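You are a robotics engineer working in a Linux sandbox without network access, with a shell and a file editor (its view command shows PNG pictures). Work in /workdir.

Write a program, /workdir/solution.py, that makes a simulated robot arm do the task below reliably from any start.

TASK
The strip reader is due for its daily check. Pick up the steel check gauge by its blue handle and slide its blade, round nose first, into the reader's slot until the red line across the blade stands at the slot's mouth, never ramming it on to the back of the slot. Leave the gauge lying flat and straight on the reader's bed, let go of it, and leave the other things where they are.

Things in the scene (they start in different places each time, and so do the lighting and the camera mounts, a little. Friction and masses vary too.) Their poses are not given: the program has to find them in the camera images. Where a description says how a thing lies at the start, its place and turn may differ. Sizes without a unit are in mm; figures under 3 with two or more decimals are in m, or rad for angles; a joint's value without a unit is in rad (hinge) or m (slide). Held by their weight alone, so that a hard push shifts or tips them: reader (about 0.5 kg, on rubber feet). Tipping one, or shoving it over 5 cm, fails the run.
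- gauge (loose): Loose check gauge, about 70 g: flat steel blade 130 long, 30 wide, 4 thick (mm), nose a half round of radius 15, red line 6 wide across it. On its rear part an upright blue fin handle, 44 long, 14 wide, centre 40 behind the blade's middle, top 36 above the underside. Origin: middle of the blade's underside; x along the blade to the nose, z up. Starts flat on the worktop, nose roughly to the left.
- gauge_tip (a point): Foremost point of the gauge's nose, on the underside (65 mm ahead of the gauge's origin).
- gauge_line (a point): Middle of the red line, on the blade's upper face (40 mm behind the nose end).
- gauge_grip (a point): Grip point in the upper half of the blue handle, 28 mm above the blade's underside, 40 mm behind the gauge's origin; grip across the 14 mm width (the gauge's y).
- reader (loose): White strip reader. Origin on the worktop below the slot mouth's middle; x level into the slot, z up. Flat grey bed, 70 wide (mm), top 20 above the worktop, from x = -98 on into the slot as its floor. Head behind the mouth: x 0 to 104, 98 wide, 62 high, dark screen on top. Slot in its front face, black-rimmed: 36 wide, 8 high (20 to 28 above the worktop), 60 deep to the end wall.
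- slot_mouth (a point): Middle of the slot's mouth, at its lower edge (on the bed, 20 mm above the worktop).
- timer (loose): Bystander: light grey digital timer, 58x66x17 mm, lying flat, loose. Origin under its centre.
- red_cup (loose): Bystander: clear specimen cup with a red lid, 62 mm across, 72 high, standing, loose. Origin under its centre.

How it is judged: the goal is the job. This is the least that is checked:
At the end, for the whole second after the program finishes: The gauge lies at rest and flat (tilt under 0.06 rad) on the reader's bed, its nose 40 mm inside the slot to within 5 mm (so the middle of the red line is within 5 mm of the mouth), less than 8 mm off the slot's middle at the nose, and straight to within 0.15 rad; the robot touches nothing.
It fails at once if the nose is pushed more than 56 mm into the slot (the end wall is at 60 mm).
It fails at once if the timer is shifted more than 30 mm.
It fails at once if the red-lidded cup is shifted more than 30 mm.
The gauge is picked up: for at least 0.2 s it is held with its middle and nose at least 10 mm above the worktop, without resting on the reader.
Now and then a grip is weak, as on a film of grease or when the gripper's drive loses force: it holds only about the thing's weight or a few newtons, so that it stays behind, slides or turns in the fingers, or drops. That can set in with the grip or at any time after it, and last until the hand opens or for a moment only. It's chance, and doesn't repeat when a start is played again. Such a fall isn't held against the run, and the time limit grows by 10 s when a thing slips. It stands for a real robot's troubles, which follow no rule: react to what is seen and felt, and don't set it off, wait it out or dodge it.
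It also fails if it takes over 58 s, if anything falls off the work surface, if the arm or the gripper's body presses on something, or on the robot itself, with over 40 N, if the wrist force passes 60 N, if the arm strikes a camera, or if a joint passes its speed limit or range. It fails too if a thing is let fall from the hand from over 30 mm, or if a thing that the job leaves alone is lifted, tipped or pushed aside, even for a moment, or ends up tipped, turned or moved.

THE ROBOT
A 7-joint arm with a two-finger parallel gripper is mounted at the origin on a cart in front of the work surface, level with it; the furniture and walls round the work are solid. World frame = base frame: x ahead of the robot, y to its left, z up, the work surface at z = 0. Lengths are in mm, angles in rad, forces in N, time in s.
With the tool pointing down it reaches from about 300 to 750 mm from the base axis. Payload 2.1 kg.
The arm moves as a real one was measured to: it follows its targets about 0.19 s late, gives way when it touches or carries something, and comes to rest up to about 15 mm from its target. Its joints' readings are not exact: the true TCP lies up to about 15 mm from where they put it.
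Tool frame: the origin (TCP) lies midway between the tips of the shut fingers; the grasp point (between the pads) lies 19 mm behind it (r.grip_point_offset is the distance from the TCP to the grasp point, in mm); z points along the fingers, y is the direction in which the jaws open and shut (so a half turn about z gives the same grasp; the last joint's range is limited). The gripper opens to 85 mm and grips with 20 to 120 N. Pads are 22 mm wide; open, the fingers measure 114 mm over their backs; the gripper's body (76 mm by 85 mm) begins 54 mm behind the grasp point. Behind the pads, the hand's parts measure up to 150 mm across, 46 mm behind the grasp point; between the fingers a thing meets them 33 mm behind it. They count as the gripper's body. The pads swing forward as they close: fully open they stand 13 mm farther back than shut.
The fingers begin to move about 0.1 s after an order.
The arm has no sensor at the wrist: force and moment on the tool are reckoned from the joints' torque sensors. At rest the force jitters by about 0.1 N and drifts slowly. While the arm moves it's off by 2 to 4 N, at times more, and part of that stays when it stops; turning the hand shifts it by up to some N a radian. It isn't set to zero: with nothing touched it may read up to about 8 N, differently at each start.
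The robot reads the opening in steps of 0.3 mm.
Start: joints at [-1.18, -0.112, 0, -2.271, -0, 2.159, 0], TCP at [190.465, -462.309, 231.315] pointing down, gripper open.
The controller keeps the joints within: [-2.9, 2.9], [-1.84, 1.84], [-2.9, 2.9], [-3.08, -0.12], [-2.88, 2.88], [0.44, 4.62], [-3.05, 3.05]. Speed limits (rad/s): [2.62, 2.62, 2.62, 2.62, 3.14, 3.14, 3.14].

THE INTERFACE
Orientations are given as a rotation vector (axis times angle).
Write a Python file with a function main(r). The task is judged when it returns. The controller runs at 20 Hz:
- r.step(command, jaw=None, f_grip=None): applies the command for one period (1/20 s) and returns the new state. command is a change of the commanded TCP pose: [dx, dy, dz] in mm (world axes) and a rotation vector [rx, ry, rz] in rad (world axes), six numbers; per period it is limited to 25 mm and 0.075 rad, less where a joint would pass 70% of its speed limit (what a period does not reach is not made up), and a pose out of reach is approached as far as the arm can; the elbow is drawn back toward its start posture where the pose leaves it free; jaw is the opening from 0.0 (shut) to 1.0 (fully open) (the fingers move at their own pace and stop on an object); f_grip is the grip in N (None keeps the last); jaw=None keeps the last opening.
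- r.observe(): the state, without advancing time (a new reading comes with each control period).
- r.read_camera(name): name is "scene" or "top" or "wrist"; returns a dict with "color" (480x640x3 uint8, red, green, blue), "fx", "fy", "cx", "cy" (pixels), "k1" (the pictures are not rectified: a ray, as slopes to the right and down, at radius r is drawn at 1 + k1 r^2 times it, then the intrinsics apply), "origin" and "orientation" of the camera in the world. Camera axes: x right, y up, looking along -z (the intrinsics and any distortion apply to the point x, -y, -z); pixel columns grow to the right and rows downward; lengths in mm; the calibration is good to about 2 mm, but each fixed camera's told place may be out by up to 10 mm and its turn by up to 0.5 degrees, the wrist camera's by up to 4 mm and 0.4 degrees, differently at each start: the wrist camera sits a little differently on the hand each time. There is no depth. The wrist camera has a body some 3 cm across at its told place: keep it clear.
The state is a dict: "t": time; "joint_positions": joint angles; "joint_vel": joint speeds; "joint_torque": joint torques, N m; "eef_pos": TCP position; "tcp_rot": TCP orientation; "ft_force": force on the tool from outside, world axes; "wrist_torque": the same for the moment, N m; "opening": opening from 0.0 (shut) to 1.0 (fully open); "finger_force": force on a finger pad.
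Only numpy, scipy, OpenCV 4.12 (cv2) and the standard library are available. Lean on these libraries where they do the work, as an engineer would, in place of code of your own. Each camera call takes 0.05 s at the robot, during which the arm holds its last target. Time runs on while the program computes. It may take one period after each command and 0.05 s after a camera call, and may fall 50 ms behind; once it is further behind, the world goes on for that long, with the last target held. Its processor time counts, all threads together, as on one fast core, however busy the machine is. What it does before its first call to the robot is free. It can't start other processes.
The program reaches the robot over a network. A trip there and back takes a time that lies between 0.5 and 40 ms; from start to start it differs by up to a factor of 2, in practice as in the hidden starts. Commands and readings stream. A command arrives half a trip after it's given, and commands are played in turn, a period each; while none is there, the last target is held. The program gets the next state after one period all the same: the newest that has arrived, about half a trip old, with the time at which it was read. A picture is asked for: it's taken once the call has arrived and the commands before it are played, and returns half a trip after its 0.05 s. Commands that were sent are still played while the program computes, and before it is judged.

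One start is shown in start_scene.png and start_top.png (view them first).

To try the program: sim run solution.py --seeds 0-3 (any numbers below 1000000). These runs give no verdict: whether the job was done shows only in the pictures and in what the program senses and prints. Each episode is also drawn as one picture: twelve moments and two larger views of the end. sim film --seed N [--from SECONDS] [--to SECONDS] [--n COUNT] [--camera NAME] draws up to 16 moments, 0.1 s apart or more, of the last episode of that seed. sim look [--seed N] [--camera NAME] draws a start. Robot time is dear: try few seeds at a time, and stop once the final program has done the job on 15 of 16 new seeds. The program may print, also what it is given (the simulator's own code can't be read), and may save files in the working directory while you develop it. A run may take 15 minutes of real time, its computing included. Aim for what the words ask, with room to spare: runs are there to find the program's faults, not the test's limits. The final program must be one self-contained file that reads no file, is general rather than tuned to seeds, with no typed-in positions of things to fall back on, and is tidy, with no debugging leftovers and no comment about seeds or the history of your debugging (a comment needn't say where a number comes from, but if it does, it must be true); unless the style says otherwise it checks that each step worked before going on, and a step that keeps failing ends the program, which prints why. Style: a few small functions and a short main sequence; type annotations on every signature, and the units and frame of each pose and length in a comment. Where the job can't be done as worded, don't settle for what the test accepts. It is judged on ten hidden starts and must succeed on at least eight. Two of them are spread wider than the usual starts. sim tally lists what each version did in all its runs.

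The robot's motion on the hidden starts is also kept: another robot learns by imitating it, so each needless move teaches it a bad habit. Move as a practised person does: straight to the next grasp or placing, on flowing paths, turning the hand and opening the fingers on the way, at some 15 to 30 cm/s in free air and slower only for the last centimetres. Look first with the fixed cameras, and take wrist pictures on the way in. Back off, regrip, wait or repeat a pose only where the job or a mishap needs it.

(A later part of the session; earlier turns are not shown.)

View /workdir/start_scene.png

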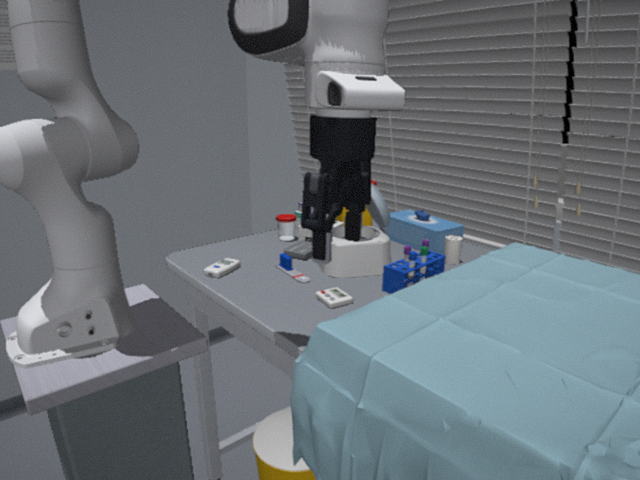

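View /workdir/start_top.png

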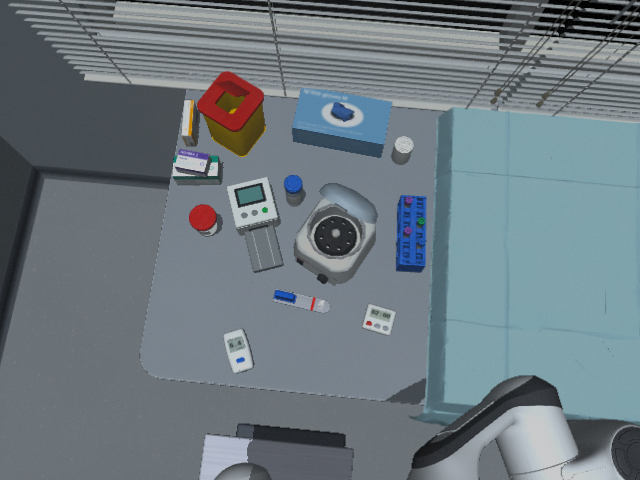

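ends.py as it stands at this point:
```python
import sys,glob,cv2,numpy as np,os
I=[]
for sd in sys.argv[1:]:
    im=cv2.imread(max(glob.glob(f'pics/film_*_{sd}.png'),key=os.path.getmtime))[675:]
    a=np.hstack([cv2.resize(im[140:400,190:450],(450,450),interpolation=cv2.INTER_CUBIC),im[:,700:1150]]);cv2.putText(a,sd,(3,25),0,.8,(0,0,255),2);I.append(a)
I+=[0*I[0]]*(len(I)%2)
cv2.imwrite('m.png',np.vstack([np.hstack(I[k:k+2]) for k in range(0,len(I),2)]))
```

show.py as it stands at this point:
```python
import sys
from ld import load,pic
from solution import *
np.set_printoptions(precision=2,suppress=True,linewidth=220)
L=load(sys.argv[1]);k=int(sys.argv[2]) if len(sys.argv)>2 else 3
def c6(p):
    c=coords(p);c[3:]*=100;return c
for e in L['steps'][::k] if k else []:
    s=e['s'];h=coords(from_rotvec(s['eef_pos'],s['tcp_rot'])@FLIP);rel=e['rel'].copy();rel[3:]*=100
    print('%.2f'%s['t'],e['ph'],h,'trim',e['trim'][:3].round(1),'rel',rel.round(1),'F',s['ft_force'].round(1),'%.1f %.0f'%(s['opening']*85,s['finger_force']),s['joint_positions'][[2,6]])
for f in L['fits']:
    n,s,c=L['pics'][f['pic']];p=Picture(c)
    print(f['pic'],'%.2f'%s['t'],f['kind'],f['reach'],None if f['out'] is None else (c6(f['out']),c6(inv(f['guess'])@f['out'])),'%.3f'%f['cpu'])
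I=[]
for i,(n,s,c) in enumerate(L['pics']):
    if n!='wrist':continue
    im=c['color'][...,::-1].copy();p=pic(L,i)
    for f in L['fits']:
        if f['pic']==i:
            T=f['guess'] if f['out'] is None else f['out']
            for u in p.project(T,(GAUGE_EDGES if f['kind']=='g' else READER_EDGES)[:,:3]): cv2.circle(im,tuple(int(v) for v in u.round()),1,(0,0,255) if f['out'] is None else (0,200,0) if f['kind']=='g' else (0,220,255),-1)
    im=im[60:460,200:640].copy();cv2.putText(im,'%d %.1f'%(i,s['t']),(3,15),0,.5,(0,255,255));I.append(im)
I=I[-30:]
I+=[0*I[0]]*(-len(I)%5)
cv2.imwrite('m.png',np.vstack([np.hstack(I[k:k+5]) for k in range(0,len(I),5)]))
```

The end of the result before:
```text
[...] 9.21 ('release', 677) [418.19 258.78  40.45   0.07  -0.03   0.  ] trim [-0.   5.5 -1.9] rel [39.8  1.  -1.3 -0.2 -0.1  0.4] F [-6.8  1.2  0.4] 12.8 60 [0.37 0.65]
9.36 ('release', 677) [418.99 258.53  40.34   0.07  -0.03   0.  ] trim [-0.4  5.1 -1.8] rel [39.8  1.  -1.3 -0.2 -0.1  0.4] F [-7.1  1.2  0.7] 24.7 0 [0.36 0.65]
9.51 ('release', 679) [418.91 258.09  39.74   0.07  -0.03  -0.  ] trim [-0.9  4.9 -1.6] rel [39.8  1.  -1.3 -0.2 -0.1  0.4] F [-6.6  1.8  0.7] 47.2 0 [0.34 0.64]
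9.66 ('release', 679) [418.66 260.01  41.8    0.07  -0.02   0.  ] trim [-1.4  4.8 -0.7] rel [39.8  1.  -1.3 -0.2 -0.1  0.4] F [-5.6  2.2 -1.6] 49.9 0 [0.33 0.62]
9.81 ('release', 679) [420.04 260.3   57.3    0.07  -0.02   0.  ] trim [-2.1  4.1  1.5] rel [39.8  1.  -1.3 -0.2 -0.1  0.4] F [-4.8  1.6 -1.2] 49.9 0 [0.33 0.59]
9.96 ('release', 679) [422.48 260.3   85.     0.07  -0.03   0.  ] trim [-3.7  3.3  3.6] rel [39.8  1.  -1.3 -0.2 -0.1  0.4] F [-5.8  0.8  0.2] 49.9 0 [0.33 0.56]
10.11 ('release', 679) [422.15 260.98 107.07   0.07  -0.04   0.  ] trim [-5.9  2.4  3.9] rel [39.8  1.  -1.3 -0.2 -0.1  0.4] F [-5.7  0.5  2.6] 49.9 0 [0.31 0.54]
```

```bash
cd /workdir && sim run solution.py --seeds 3001-3004 | grep -v "drawn\|printed"
```

```text
seed 3001: ran (10.67 s)
  peaks (forces smoothed over 0.04 s; joint_speed as a share of its limit): {'wrist_N': 5.72, 'joint_speed': 0.46}
    Done: the nose is 37.1 mm in, 1.5 mm off the middle and turned -0.004 rad
seed 3002: ran (12.12 s)
  peaks (forces smoothed over 0.04 s; joint_speed as a share of its limit): {'wrist_N': 5.73, 'joint_speed': 0.5}
    Done: the nose is 41.0 mm in, -0.1 mm off the middle and turned -0.005 rad
seed 3003: ran (12.89 s)
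  peaks (forces smoothed over 0.04 s; joint_speed as a share of its limit): {'wrist_N': 4.6, 'joint_speed': 0.49}
    Done: the nose is 41.4 mm in, -0.2 mm off the middle and turned -0.009 rad
seed 3004: ran (10.67 s)
  peaks (forces smoothed over 0.04 s; joint_speed as a share of its limit): {'wrist_N': 3.35, 'joint_speed': 0.46}
    Done: the nose is 40.7 mm in, 1.2 mm off the middle and turned 0.002 rad
4 run
```

```bash
cd /workdir && sim run solution.py --seeds 3005-3008 | grep -v "drawn\|printed"; python3 ends.py 3001 3002 3003 3004 3005 3006 3007 3008
```

View /workdir/m.png

```text
seed 3005: ran (10.91 s)
  peaks (forces smoothed over 0.04 s; joint_speed as a share of its limit): {'wrist_N': 4.36, 'joint_speed': 0.51}
    Done: the nose is 39.4 mm in, -1.5 mm off the middle and turned 0.002 rad
seed 3006: ran (10.2 s)
  peaks (forces smoothed over 0.04 s; joint_speed as a share of its limit): {'wrist_N': 4.12, 'joint_speed': 0.35}
    Done: the nose is 40.1 mm in, 2.9 mm off the middle and turned -0.001 rad
seed 3007: ran (10.79 s)
  peaks (forces smoothed over 0.04 s; joint_speed as a share of its limit): {'wrist_N': 4.71, 'joint_speed': 0.38}
    Done: the nose is 38.6 mm in, -0.2 mm off the middle and turned -0.009 rad
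seed 3008: ran (11.72 s)
  peaks (forces smoothed over 0.04 s; joint_speed as a share of its limit): {'wrist_N': 4.47, 'joint_speed': 0.52}
    Done: the nose is 38.8 mm in, 0.3 mm off the middle and turned -0.004 rad
4 run
```

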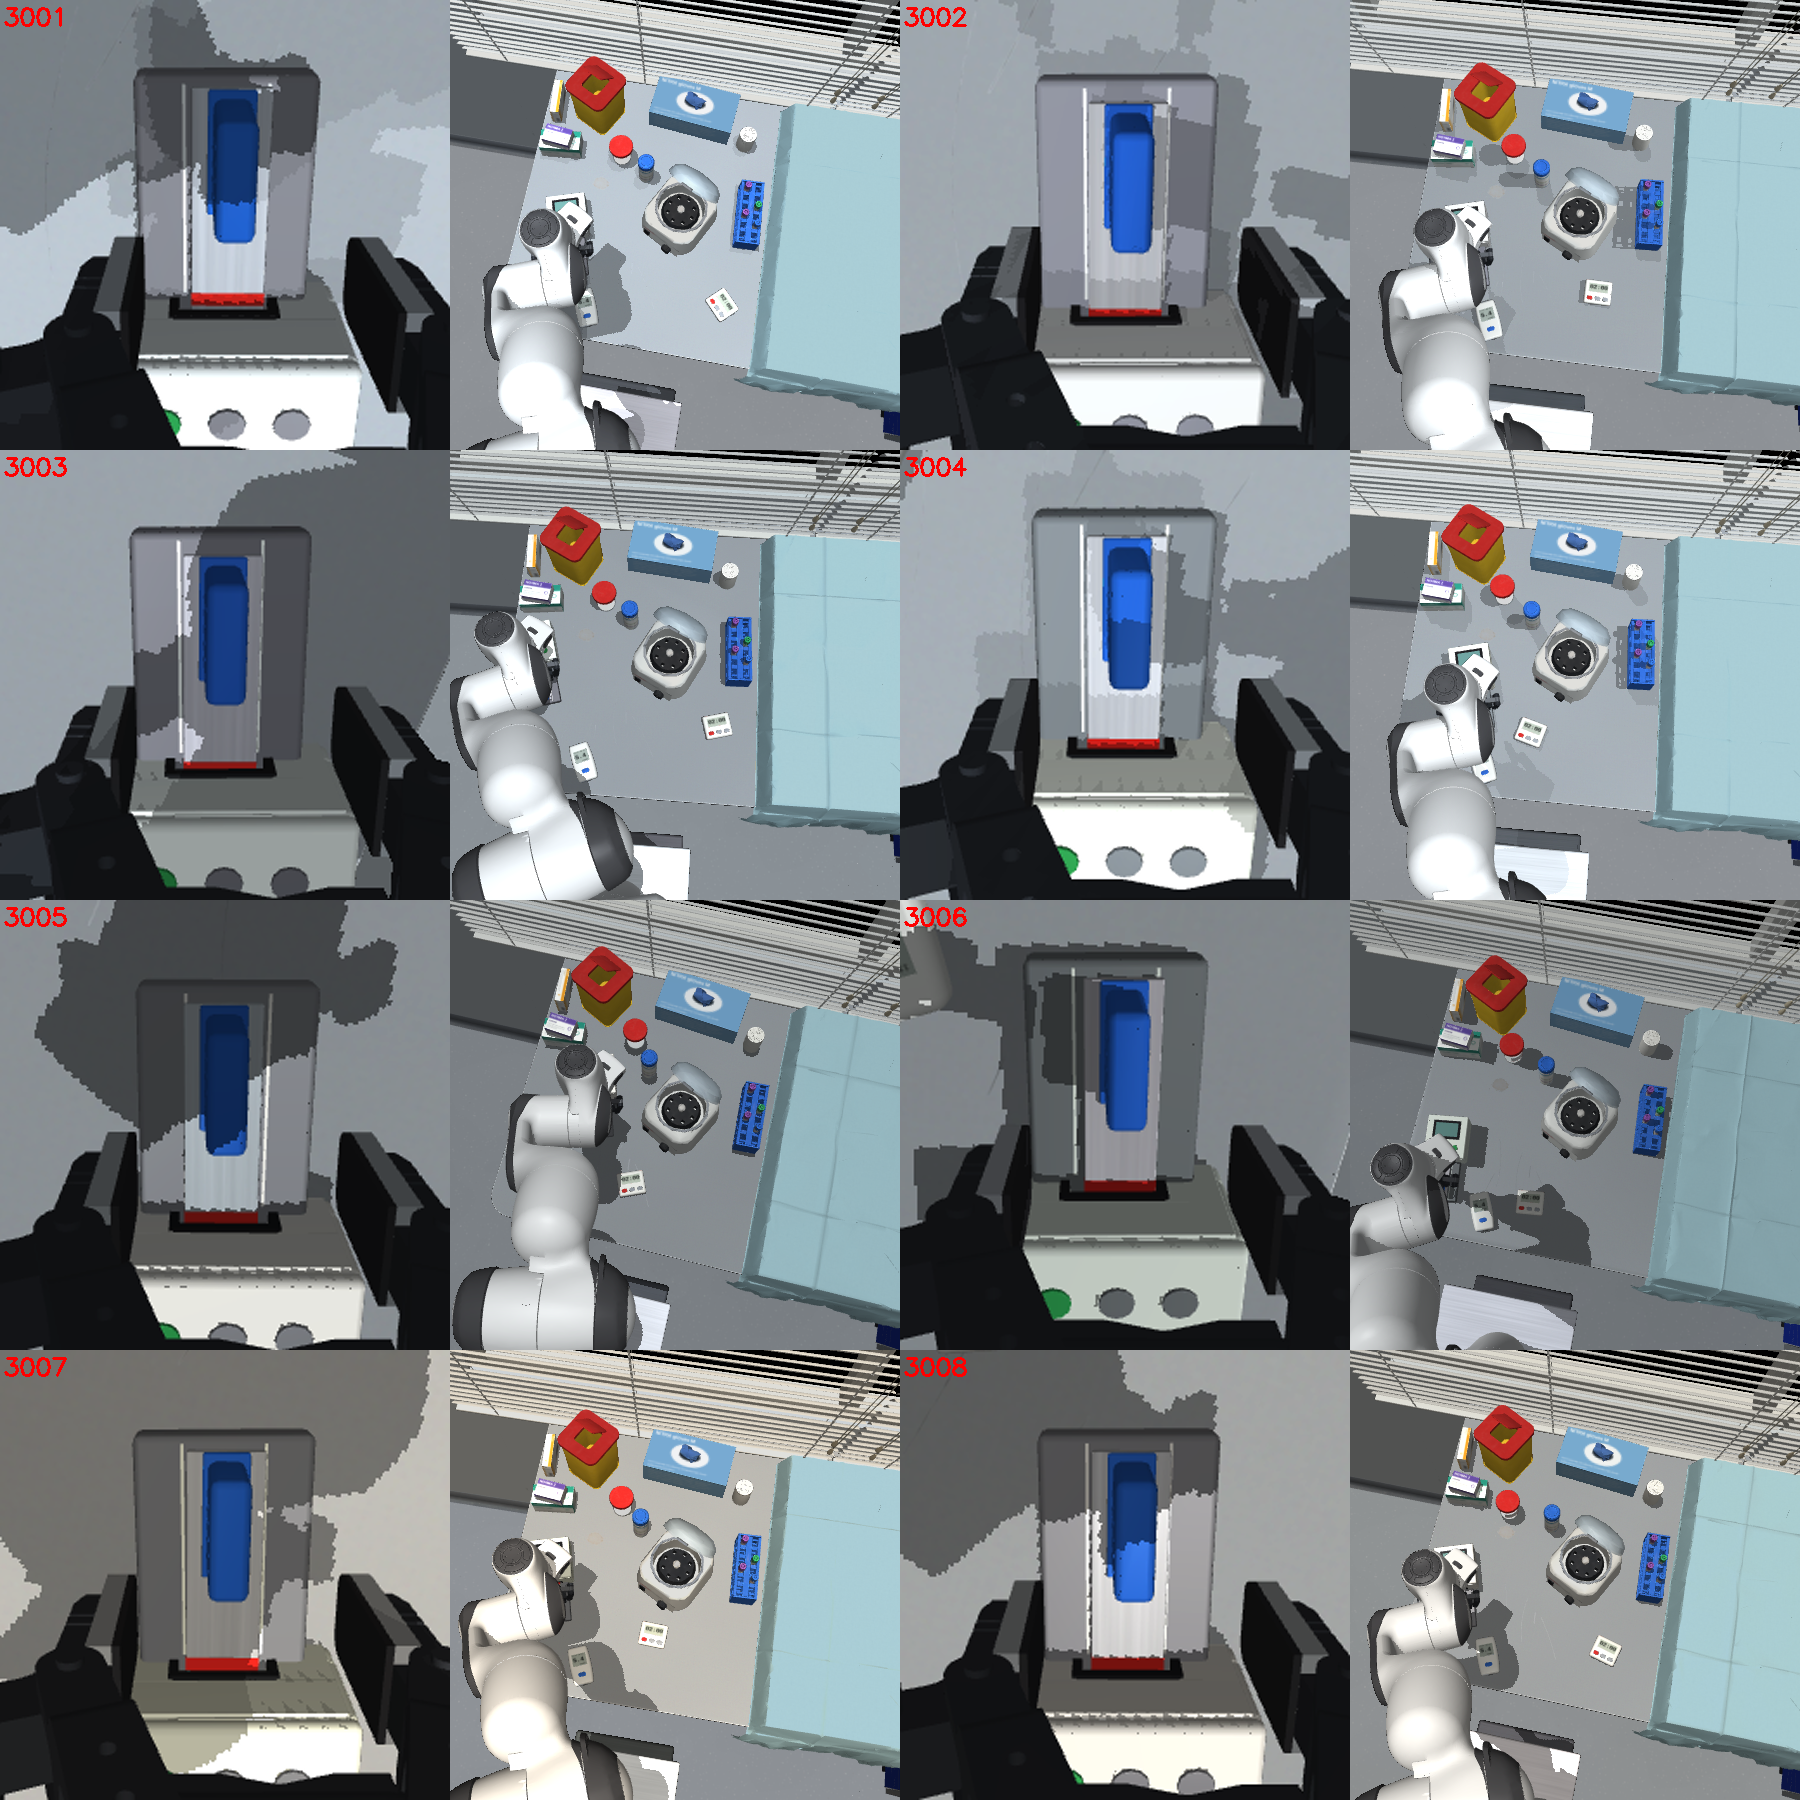

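```bash
cd /workdir && sim run solution.py --seeds 3009-3012 | grep -v "drawn\|printed"
```

```text
seed 3009: ran (13.13 s)
  peaks (forces smoothed over 0.04 s; joint_speed as a share of its limit): {'wrist_N': 4.27, 'joint_speed': 0.48}
    Done: the nose is 39.1 mm in, -1.0 mm off the middle and turned 0.002 rad
seed 3010: ran (11.28 s)
  peaks (forces smoothed over 0.04 s; joint_speed as a share of its limit): {'wrist_N': 4.98, 'joint_speed': 0.47}
    Done: the nose is 39.0 mm in, 1.3 mm off the middle and turned -0.001 rad
seed 3011: ran (10.97 s)
  peaks (forces smoothed over 0.04 s; joint_speed as a share of its limit): {'wrist_N': 7.24, 'joint_speed': 0.48}
    Done: the nose is 40.2 mm in, -1.3 mm off the middle and turned -0.004 rad
seed 3012: ran (12.72 s)
  peaks (forces smoothed over 0.04 s; joint_speed as a share of its limit): {'wrist_N': 4.81, 'joint_speed': 0.43}
    Attempt 1: the gauge fell from the fingers
    Done: the nose is 38.7 mm in, 0.8 mm off the middle and turned -0.003 rad
4 run
```

```bash
cd /workdir && sim run solution.py --seeds 3013-3016 | grep -v "drawn\|printed"; python3 ends.py 3009 3010 3011 3012 3013 3014 3015 3016; sim tally | tail -14; sim film --seed 3012 --from 2.5 --to 7 --n 16 --camera wrist
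```

View /workdir/m.png

```text
seed 3013: ran (11.42 s)
  peaks (forces smoothed over 0.04 s; joint_speed as a share of its limit): {'wrist_N': 3.95, 'joint_speed': 0.52}
    Done: the nose is 40.0 mm in, 0.7 mm off the middle and turned -0.008 rad
seed 3014: ran (11.25 s)
  peaks (forces smoothed over 0.04 s; joint_speed as a share of its limit): {'wrist_N': 4.47, 'joint_speed': 0.43}
    Done: the nose is 38.9 mm in, -0.8 mm off the middle and turned 0.007 rad
seed 3015: ran (10.11 s)
  peaks (forces smoothed over 0.04 s; joint_speed as a share of its limit): {'wrist_N': 8.14, 'joint_speed': 0.24}
    Done: the nose is 39.9 mm in, -1.8 mm off the middle and turned -0.003 rad
seed 3016: ran (10.42 s)
  peaks (forces smoothed over 0.04 s; joint_speed as a share of its limit): {'wrist_N': 5.08, 'joint_speed': 0.32}
    Done: the nose is 39.7 mm in, 0.2 mm off the middle and turned 0.009 rad
4 run
versions 1-6: 15 runs
version 7, dev.py: 6 runs, on seeds 100-105; peak wrist force 14 N, highest fall 0 mm, largest shift of a thing to be left alone 0 mm
version 8, dev.py: 1 runs, on seeds 53; peak wrist force 6 N, highest fall 17 mm, largest shift of a thing to be left alone 0 mm
version 9, dev.py: 4 runs, on seeds 5,30,53,73; peak wrist force 6 N, highest fall 0 mm, largest shift of a thing to be left alone 0 mm
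version 10, dev.py: 2 runs, on seeds 17,34; peak wrist force 5 N, highest fall 0 mm, largest shift of a thing to be left alone 0 mm
version 11, dev.py: 2 runs, on seeds 41,44; peak wrist force 16 N, highest fall 63 mm, largest shift of a thing to be left alone 0 mm
version 12, dev.py: 1 runs, on seeds 27; peak wrist force 8 N, highest fall 2 mm, largest shift of a thing to be left alone 0 mm
version 13, dev.py: 1 runs, on seeds 44; peak wrist force 12 N, highest fall 0 mm, largest shift of a thing to be left alone 0 mm
version 14, dev.py: 1 runs, on seeds 27; peak wrist force 5 N, highest fall 3 mm, largest shift of a thing to be left alone 0 mm
version 15, solution.py: 12 runs, on seeds 2001-2012; peak wrist force 7 N, highest fall 0 mm, largest shift of a thing to be left alone 0 mm
version 16, dev.py: 1 runs, on seeds 2011; peak wrist force 4 N, highest fall 0 mm, largest shift of a thing to be left alone 0 mm
version 17, dev.py: 2 runs, on seeds 34,2011; peak wrist force 5 N, highest fall 0 mm, largest shift of a thing to be left alone 0 mm
version 18, solution.py as it stands: 16 runs, on seeds 3001-3016; peak wrist force 8 N, highest fall 40 mm, largest shift of a thing to be left alone 0 mm
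picture: /workdir/pics/part_2_3012.png
```

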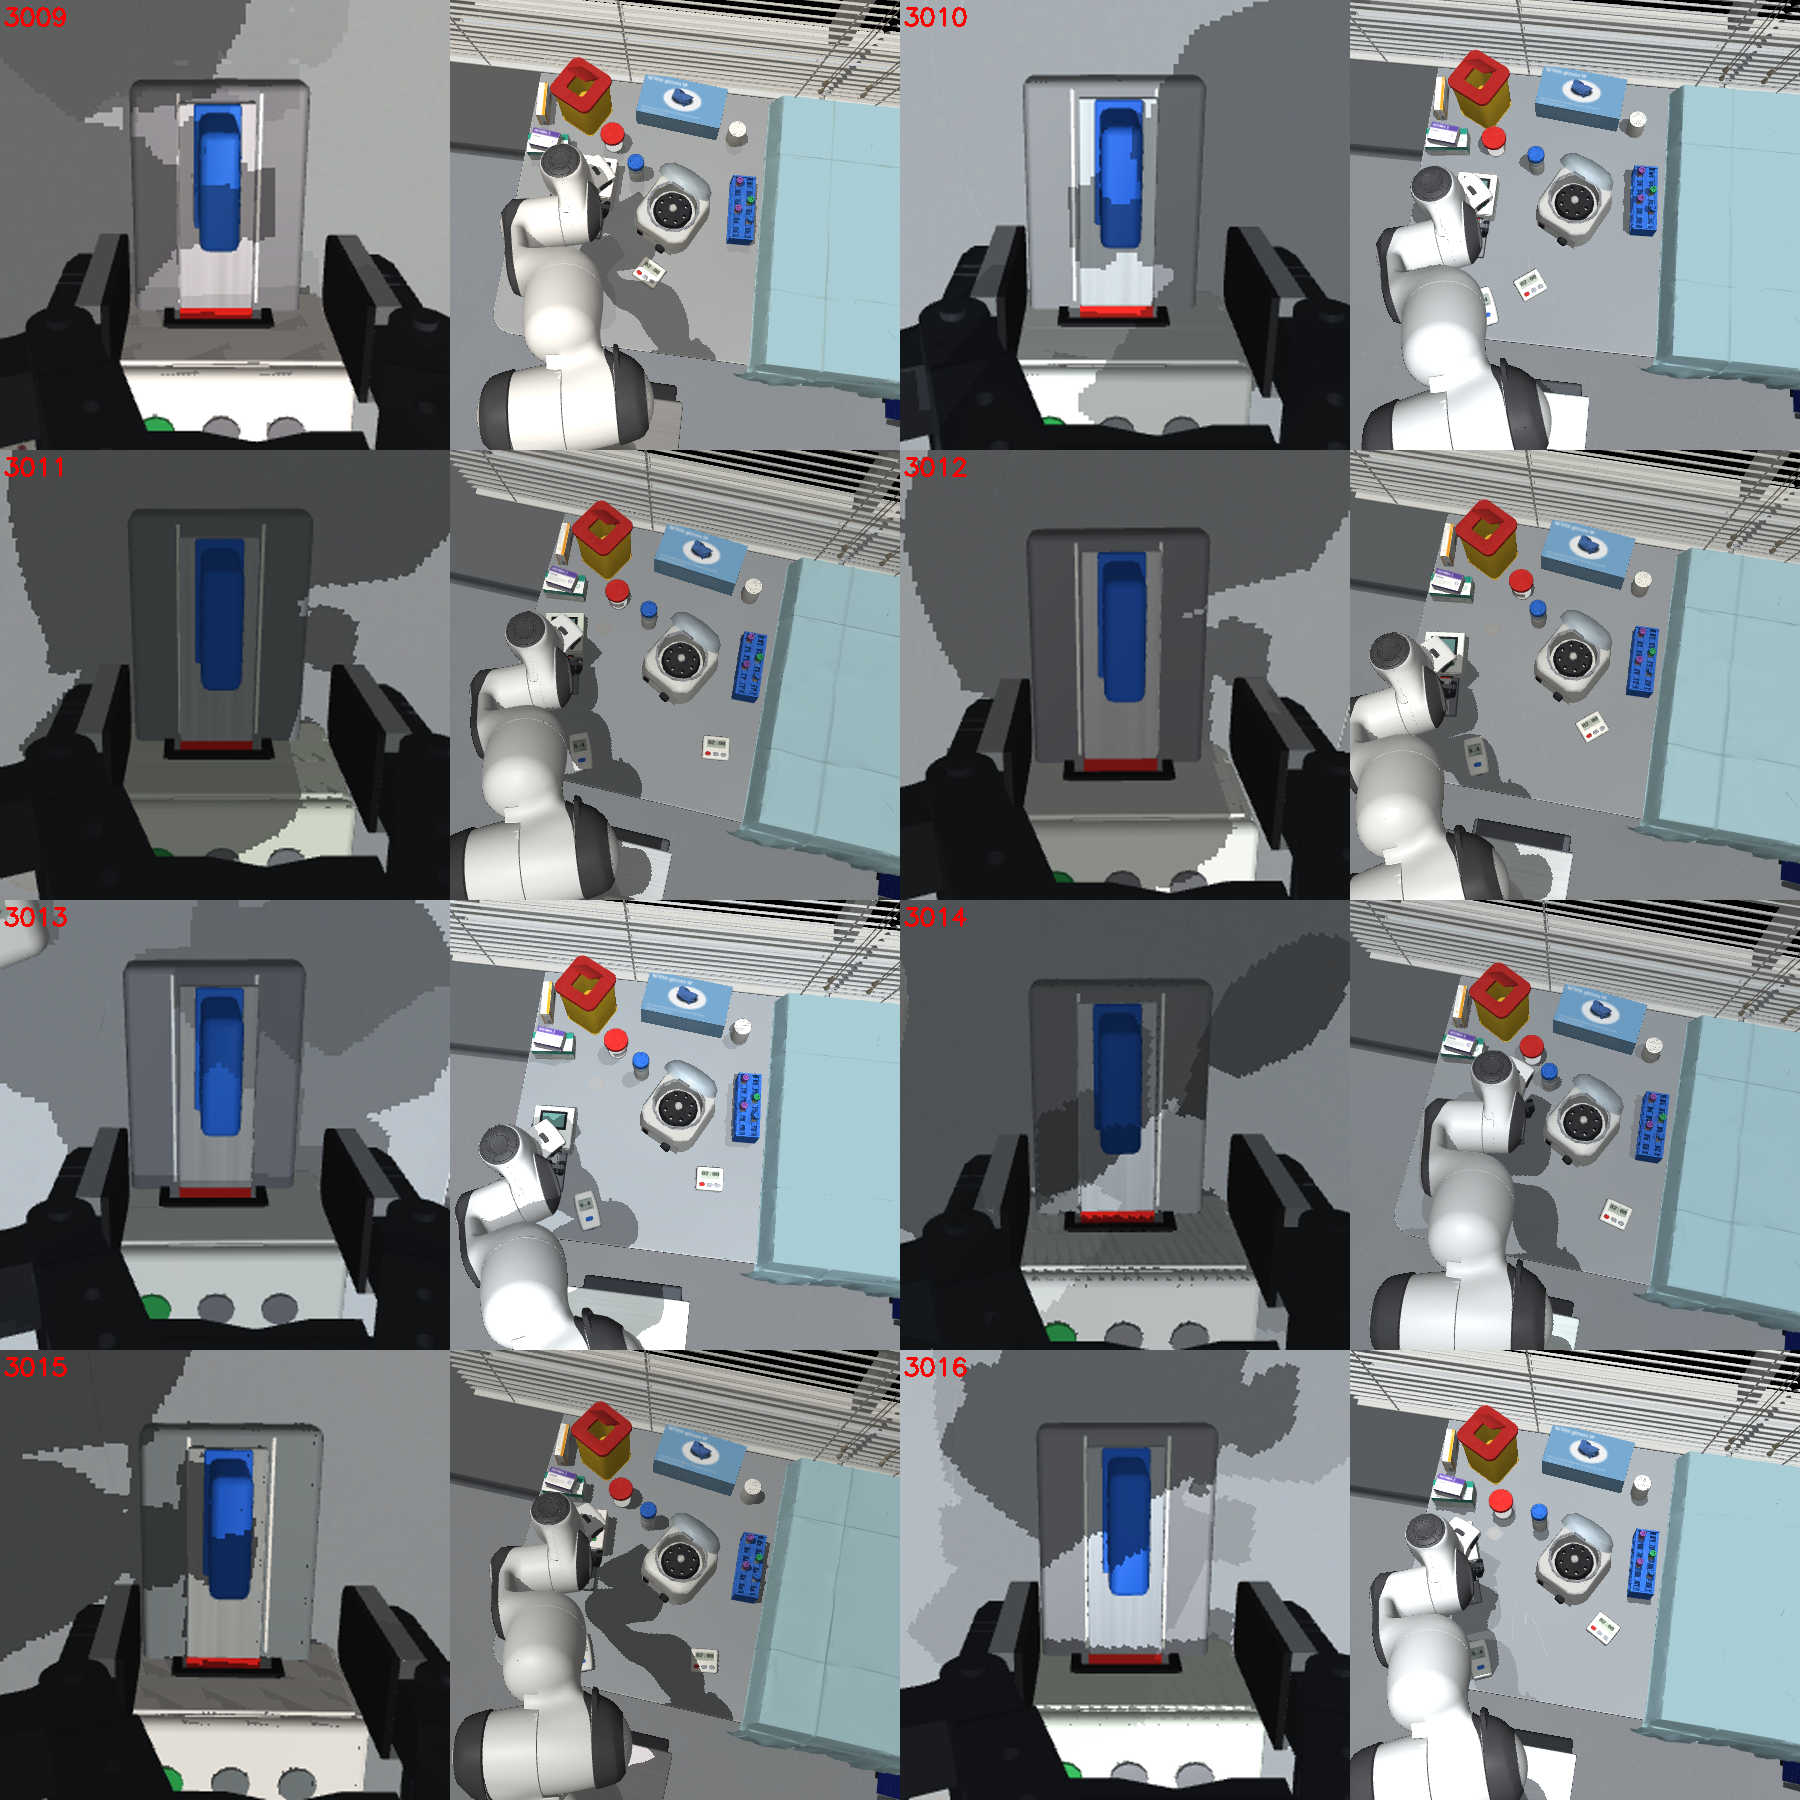

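View /workdir/pics/part_2_3012.png

```bash
cd /workdir && python3 - <<'P'
import ast
src=open('solution.py').read();t=ast.parse(src)
for n in ast.walk(t):
    if isinstance(n,ast.FunctionDef):
        if n.returns is None or any(a.annotation is None and a.arg!='self' for a in n.args.args): print('unannotated',n.name)
names=[n.id for n in ast.walk(t) if isinstance(n,ast.Name)]
print([x for x in set(names) if names.count(x)==1 and x.isupper()], len(src.splitlines()))
P
grep -n -i "seed\|debug\|open(" solution.py; tail -24 solution.py
```

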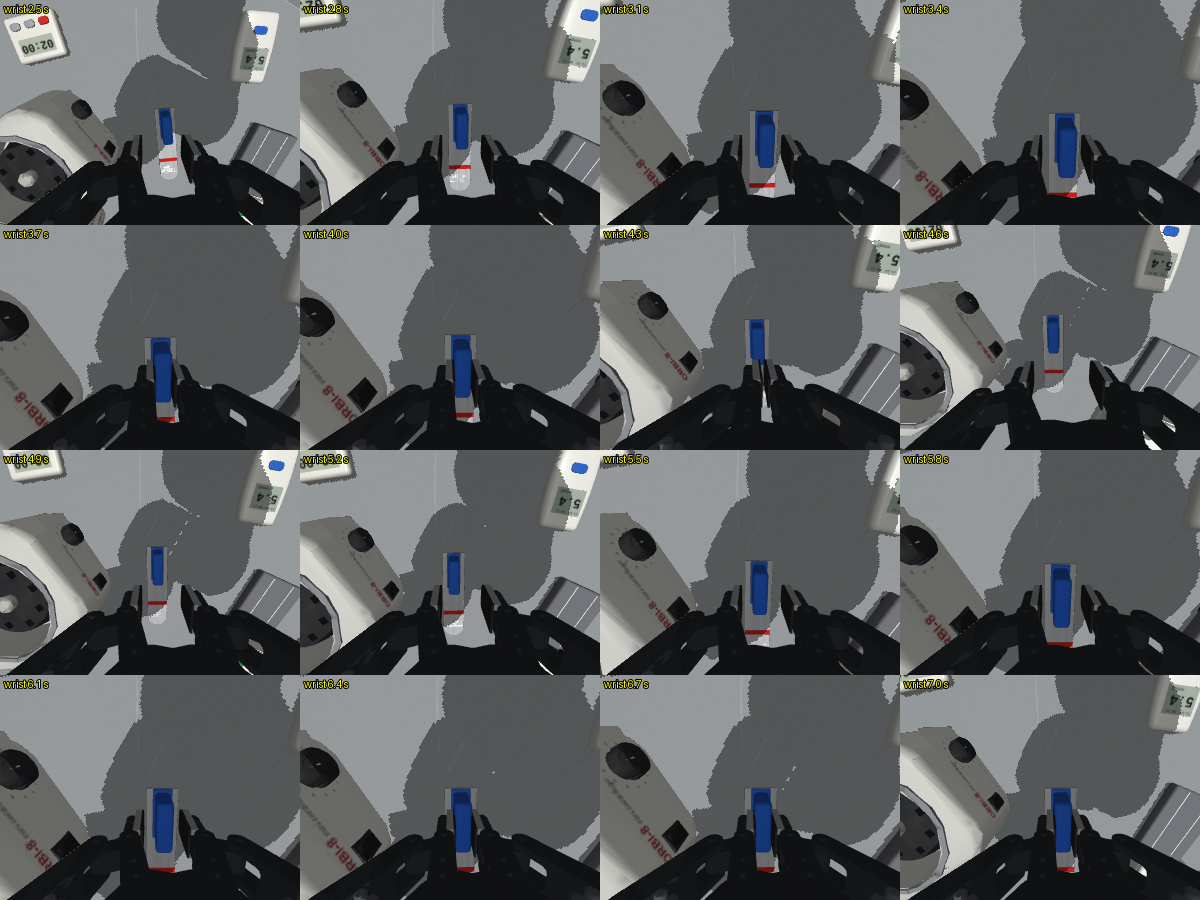

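```text
['TRIM_LIMIT', 'PERIOD'] 790
    release(job)
    relocate(job)


def main(r: Any) -> None:
    """Do the job, taking it up again after each mishap."""
    try:
        job = survey(r)
        for attempt in range(6):
            try:
                if attempt:
                    recover(job)
                pick(job)
                if not job.on_bed():
                    carry(job)
                insert(job)
                release(job)
                confirm(job)
                return
            except Mishap as mishap:
                print(f"Attempt {attempt + 1}: {mishap}")
        raise Failure("every attempt went wrong")
    except Failure as failure:
        print("Stopped:", failure)
```

```bash
cd /workdir && python3 show.py 41 2 | grep "^[0-9.]* (" | awk '$1>4.4&&$1<7.9' | awk '{print}' | sed -E 's/trim \[[^]]*\]//; s/rel \[[^]]*\]//' | cut -c1-140
```

```text
4.43 ('carry', 615) [ 500.05 -243.42  117.15    2.9    -0.03    0.  ]   F [-0.3 -0.   1.5] 12.5 61 [0.05 2.95]
4.53 ('carry', 615) [ 500.56 -228.16  124.53    3.     -0.07   -0.01]   F [-0.2  0.2  0.9] 12.5 61 [0.07 2.89]
4.69 ('carry', 615) [ 500.83 -206.2   126.78   -3.12   -0.13   -0.01]   F [2.  0.9 0. ] 12.5 61 [0.09 2.79]
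4.79 ('carry', 615) [ 504.35 -196.44  126.26   -3.01   -0.15   -0.01]   F [ 0.1 -0.8  0.5] 14.0 2 [0.1  2.73]
4.95 ('lay_down', 687) [ 509.44 -180.6   124.89   -2.81   -0.17   -0.  ]   F [0.3 0.  2. ] 14.0 0 [0.12 2.61]
5.05 ('lay_down', 687) [ 512.88 -170.74  125.16   -2.71   -0.18   -0.01]   F [0.7 1.2 2.1] 14.0 0 [0.13 2.55]
5.15 ('lay_down', 688) [ 514.8  -164.89  128.27   -2.6    -0.18   -0.02]   F [ 1.4  2.  -1.2] 1.8 0 [0.14 2.46]
5.31 ('lay_down', 700) [ 515.77 -173.09  147.29   -2.53   -0.16   -0.  ]   F [-0.4  2.4 -0.8] 0.0 0 [0.13 2.37]
5.41 ('lay_down', 700) [ 514.27 -182.8   162.91   -2.55   -0.14    0.01]   F [0.4 1.7 1.7] 0.0 0 [0.12 2.35]
5.51 ('lay_down', 700) [ 509.07 -192.6   175.23   -2.6    -0.11    0.01]   F [0.6 1.9 2.6] 0.0 0 [0.11 2.36]
5.61 ('lay_down', 700) [ 501.54 -202.3   179.93   -2.67   -0.09    0.01]   F [0.1 0.5 2.8] 0.0 0 [0.09 2.38]
5.71 ('lay_down', 700) [ 494.87 -209.24  176.6    -2.77   -0.09    0.  ]   F [ 0.8 -0.6  1.9] 0.0 0 [0.07 2.44]
5.81 ('lay_down', 700) [ 492.4  -214.24  169.41   -2.87   -0.08    0.  ]   F [1.1 1.3 2.3] 0.0 0 [0.06 2.52]
5.91 ('lay_down', 700) [ 491.65 -219.41  160.47   -2.98   -0.07    0.  ]   F [1.4 2.7 1.8] 0.0 0 [0.05 2.61]
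6.01 ('lay_down', 700) [ 490.64 -226.02  150.66   -3.09   -0.06    0.  ]   F [0.8 3.2 2.1] 0.0 0 [0.03 2.7 ]
6.11 ('lay_down', 700) [ 489.3  -234.03  140.21    3.08   -0.06    0.  ]   F [0.5 2.7 2.3] 0.0 0 [0.02 2.79]
6.21 ('lay_down', 700) [ 487.77 -241.88  129.88    2.99   -0.06    0.  ]   F [0.4 1.3 1.9] 0.0 0 [0.   2.86]
6.31 ('lay_down', 700) [ 487.05 -247.53  120.63    2.92   -0.06    0.  ]   F [0.5 1.  2.2] 0.0 0 [-0.01  2.92]
6.41 ('lay_down', 700) [ 487.9  -250.97  112.67    2.87   -0.06    0.  ]   F [1.  0.7 1.9] 0.0 0 [-0.02  2.95]
6.51 ('lay_down', 700) [ 489.26 -253.48  105.16    2.84   -0.05    0.  ]   F [1.6 0.1 1.4] 0.0 0 [-0.02  2.98]
6.61 ('lay_down', 700) [ 490.15 -255.29   97.25    2.82   -0.05    0.  ]   F [1.6 0.8 2.4] 0.0 0 [-0.03  2.99]
6.71 ('lay_down', 700) [ 490.85 -255.98   88.79    2.81   -0.05    0.  ]   F [ 1.1 -0.5  1.8] 0.0 0 [-0.03  3.  ]
6.81 ('lay_down', 700) [ 491.64 -255.86   80.12    2.81   -0.05    0.  ]   F [1.  0.  1.8] 0.0 0 [-0.03  3.  ]
6.91 ('lay_down', 700) [ 492.3  -255.65   71.53    2.8    -0.05    0.  ]   F [1.3 0.9 2.3] 0.0 0 [-0.03  3.  ]
7.01 ('lay_down', 700) [ 492.66 -255.8    63.1     2.8    -0.05    0.  ]   F [0.6 1.  1.9] 0.0 0 [-0.03  3.  ]
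7.11 ('lay_down', 700) [ 492.78 -256.23   54.81    2.8    -0.05    0.  ]   F [0.1 1.8 2.4] 0.0 0 [-0.03  3.  ]
7.21 ('lay_down', 700) [ 492.75 -256.56   47.28    2.8    -0.05    0.  ]   F [0.1 1.9 1.8] 0.0 0 [-0.03  3.  ]
7.31 ('lay_down', 700) [ 492.81 -256.79   41.73    2.8    -0.05    0.  ]   F [0.2 2.  2.4] 0.0 0 [-0.03  3.  ]
7.41 ('release', 655) [ 493.2  -257.1    38.74    2.8    -0.06    0.  ]   F [0.5 1.9 2.4] 0.0 0 [-0.03  3.  ]
7.51 ('release', 655) [ 493.6  -257.37   37.79    2.8    -0.05    0.  ]   F [0.4 1.2 2. ] 4.6 0 [-0.03  3.  ]
7.61 ('release', 655) [ 494.12 -257.64   38.13    2.8    -0.05    0.  ]   F [0.3 1.5 2. ] 19.5 0 [-0.03  3.  ]
7.71 ('release', 657) [ 494.69 -257.92   38.53    2.8    -0.05    0.  ]   F [0.4 1.1 2. ] 34.4 0 [-0.03  3.  ]
7.81 ('release', 657) [ 494.93 -258.05   38.7     2.8    -0.05    0.  ]   F [0.3 1.1 1.9] 48.7 0 [-0.03  3.  ]
```

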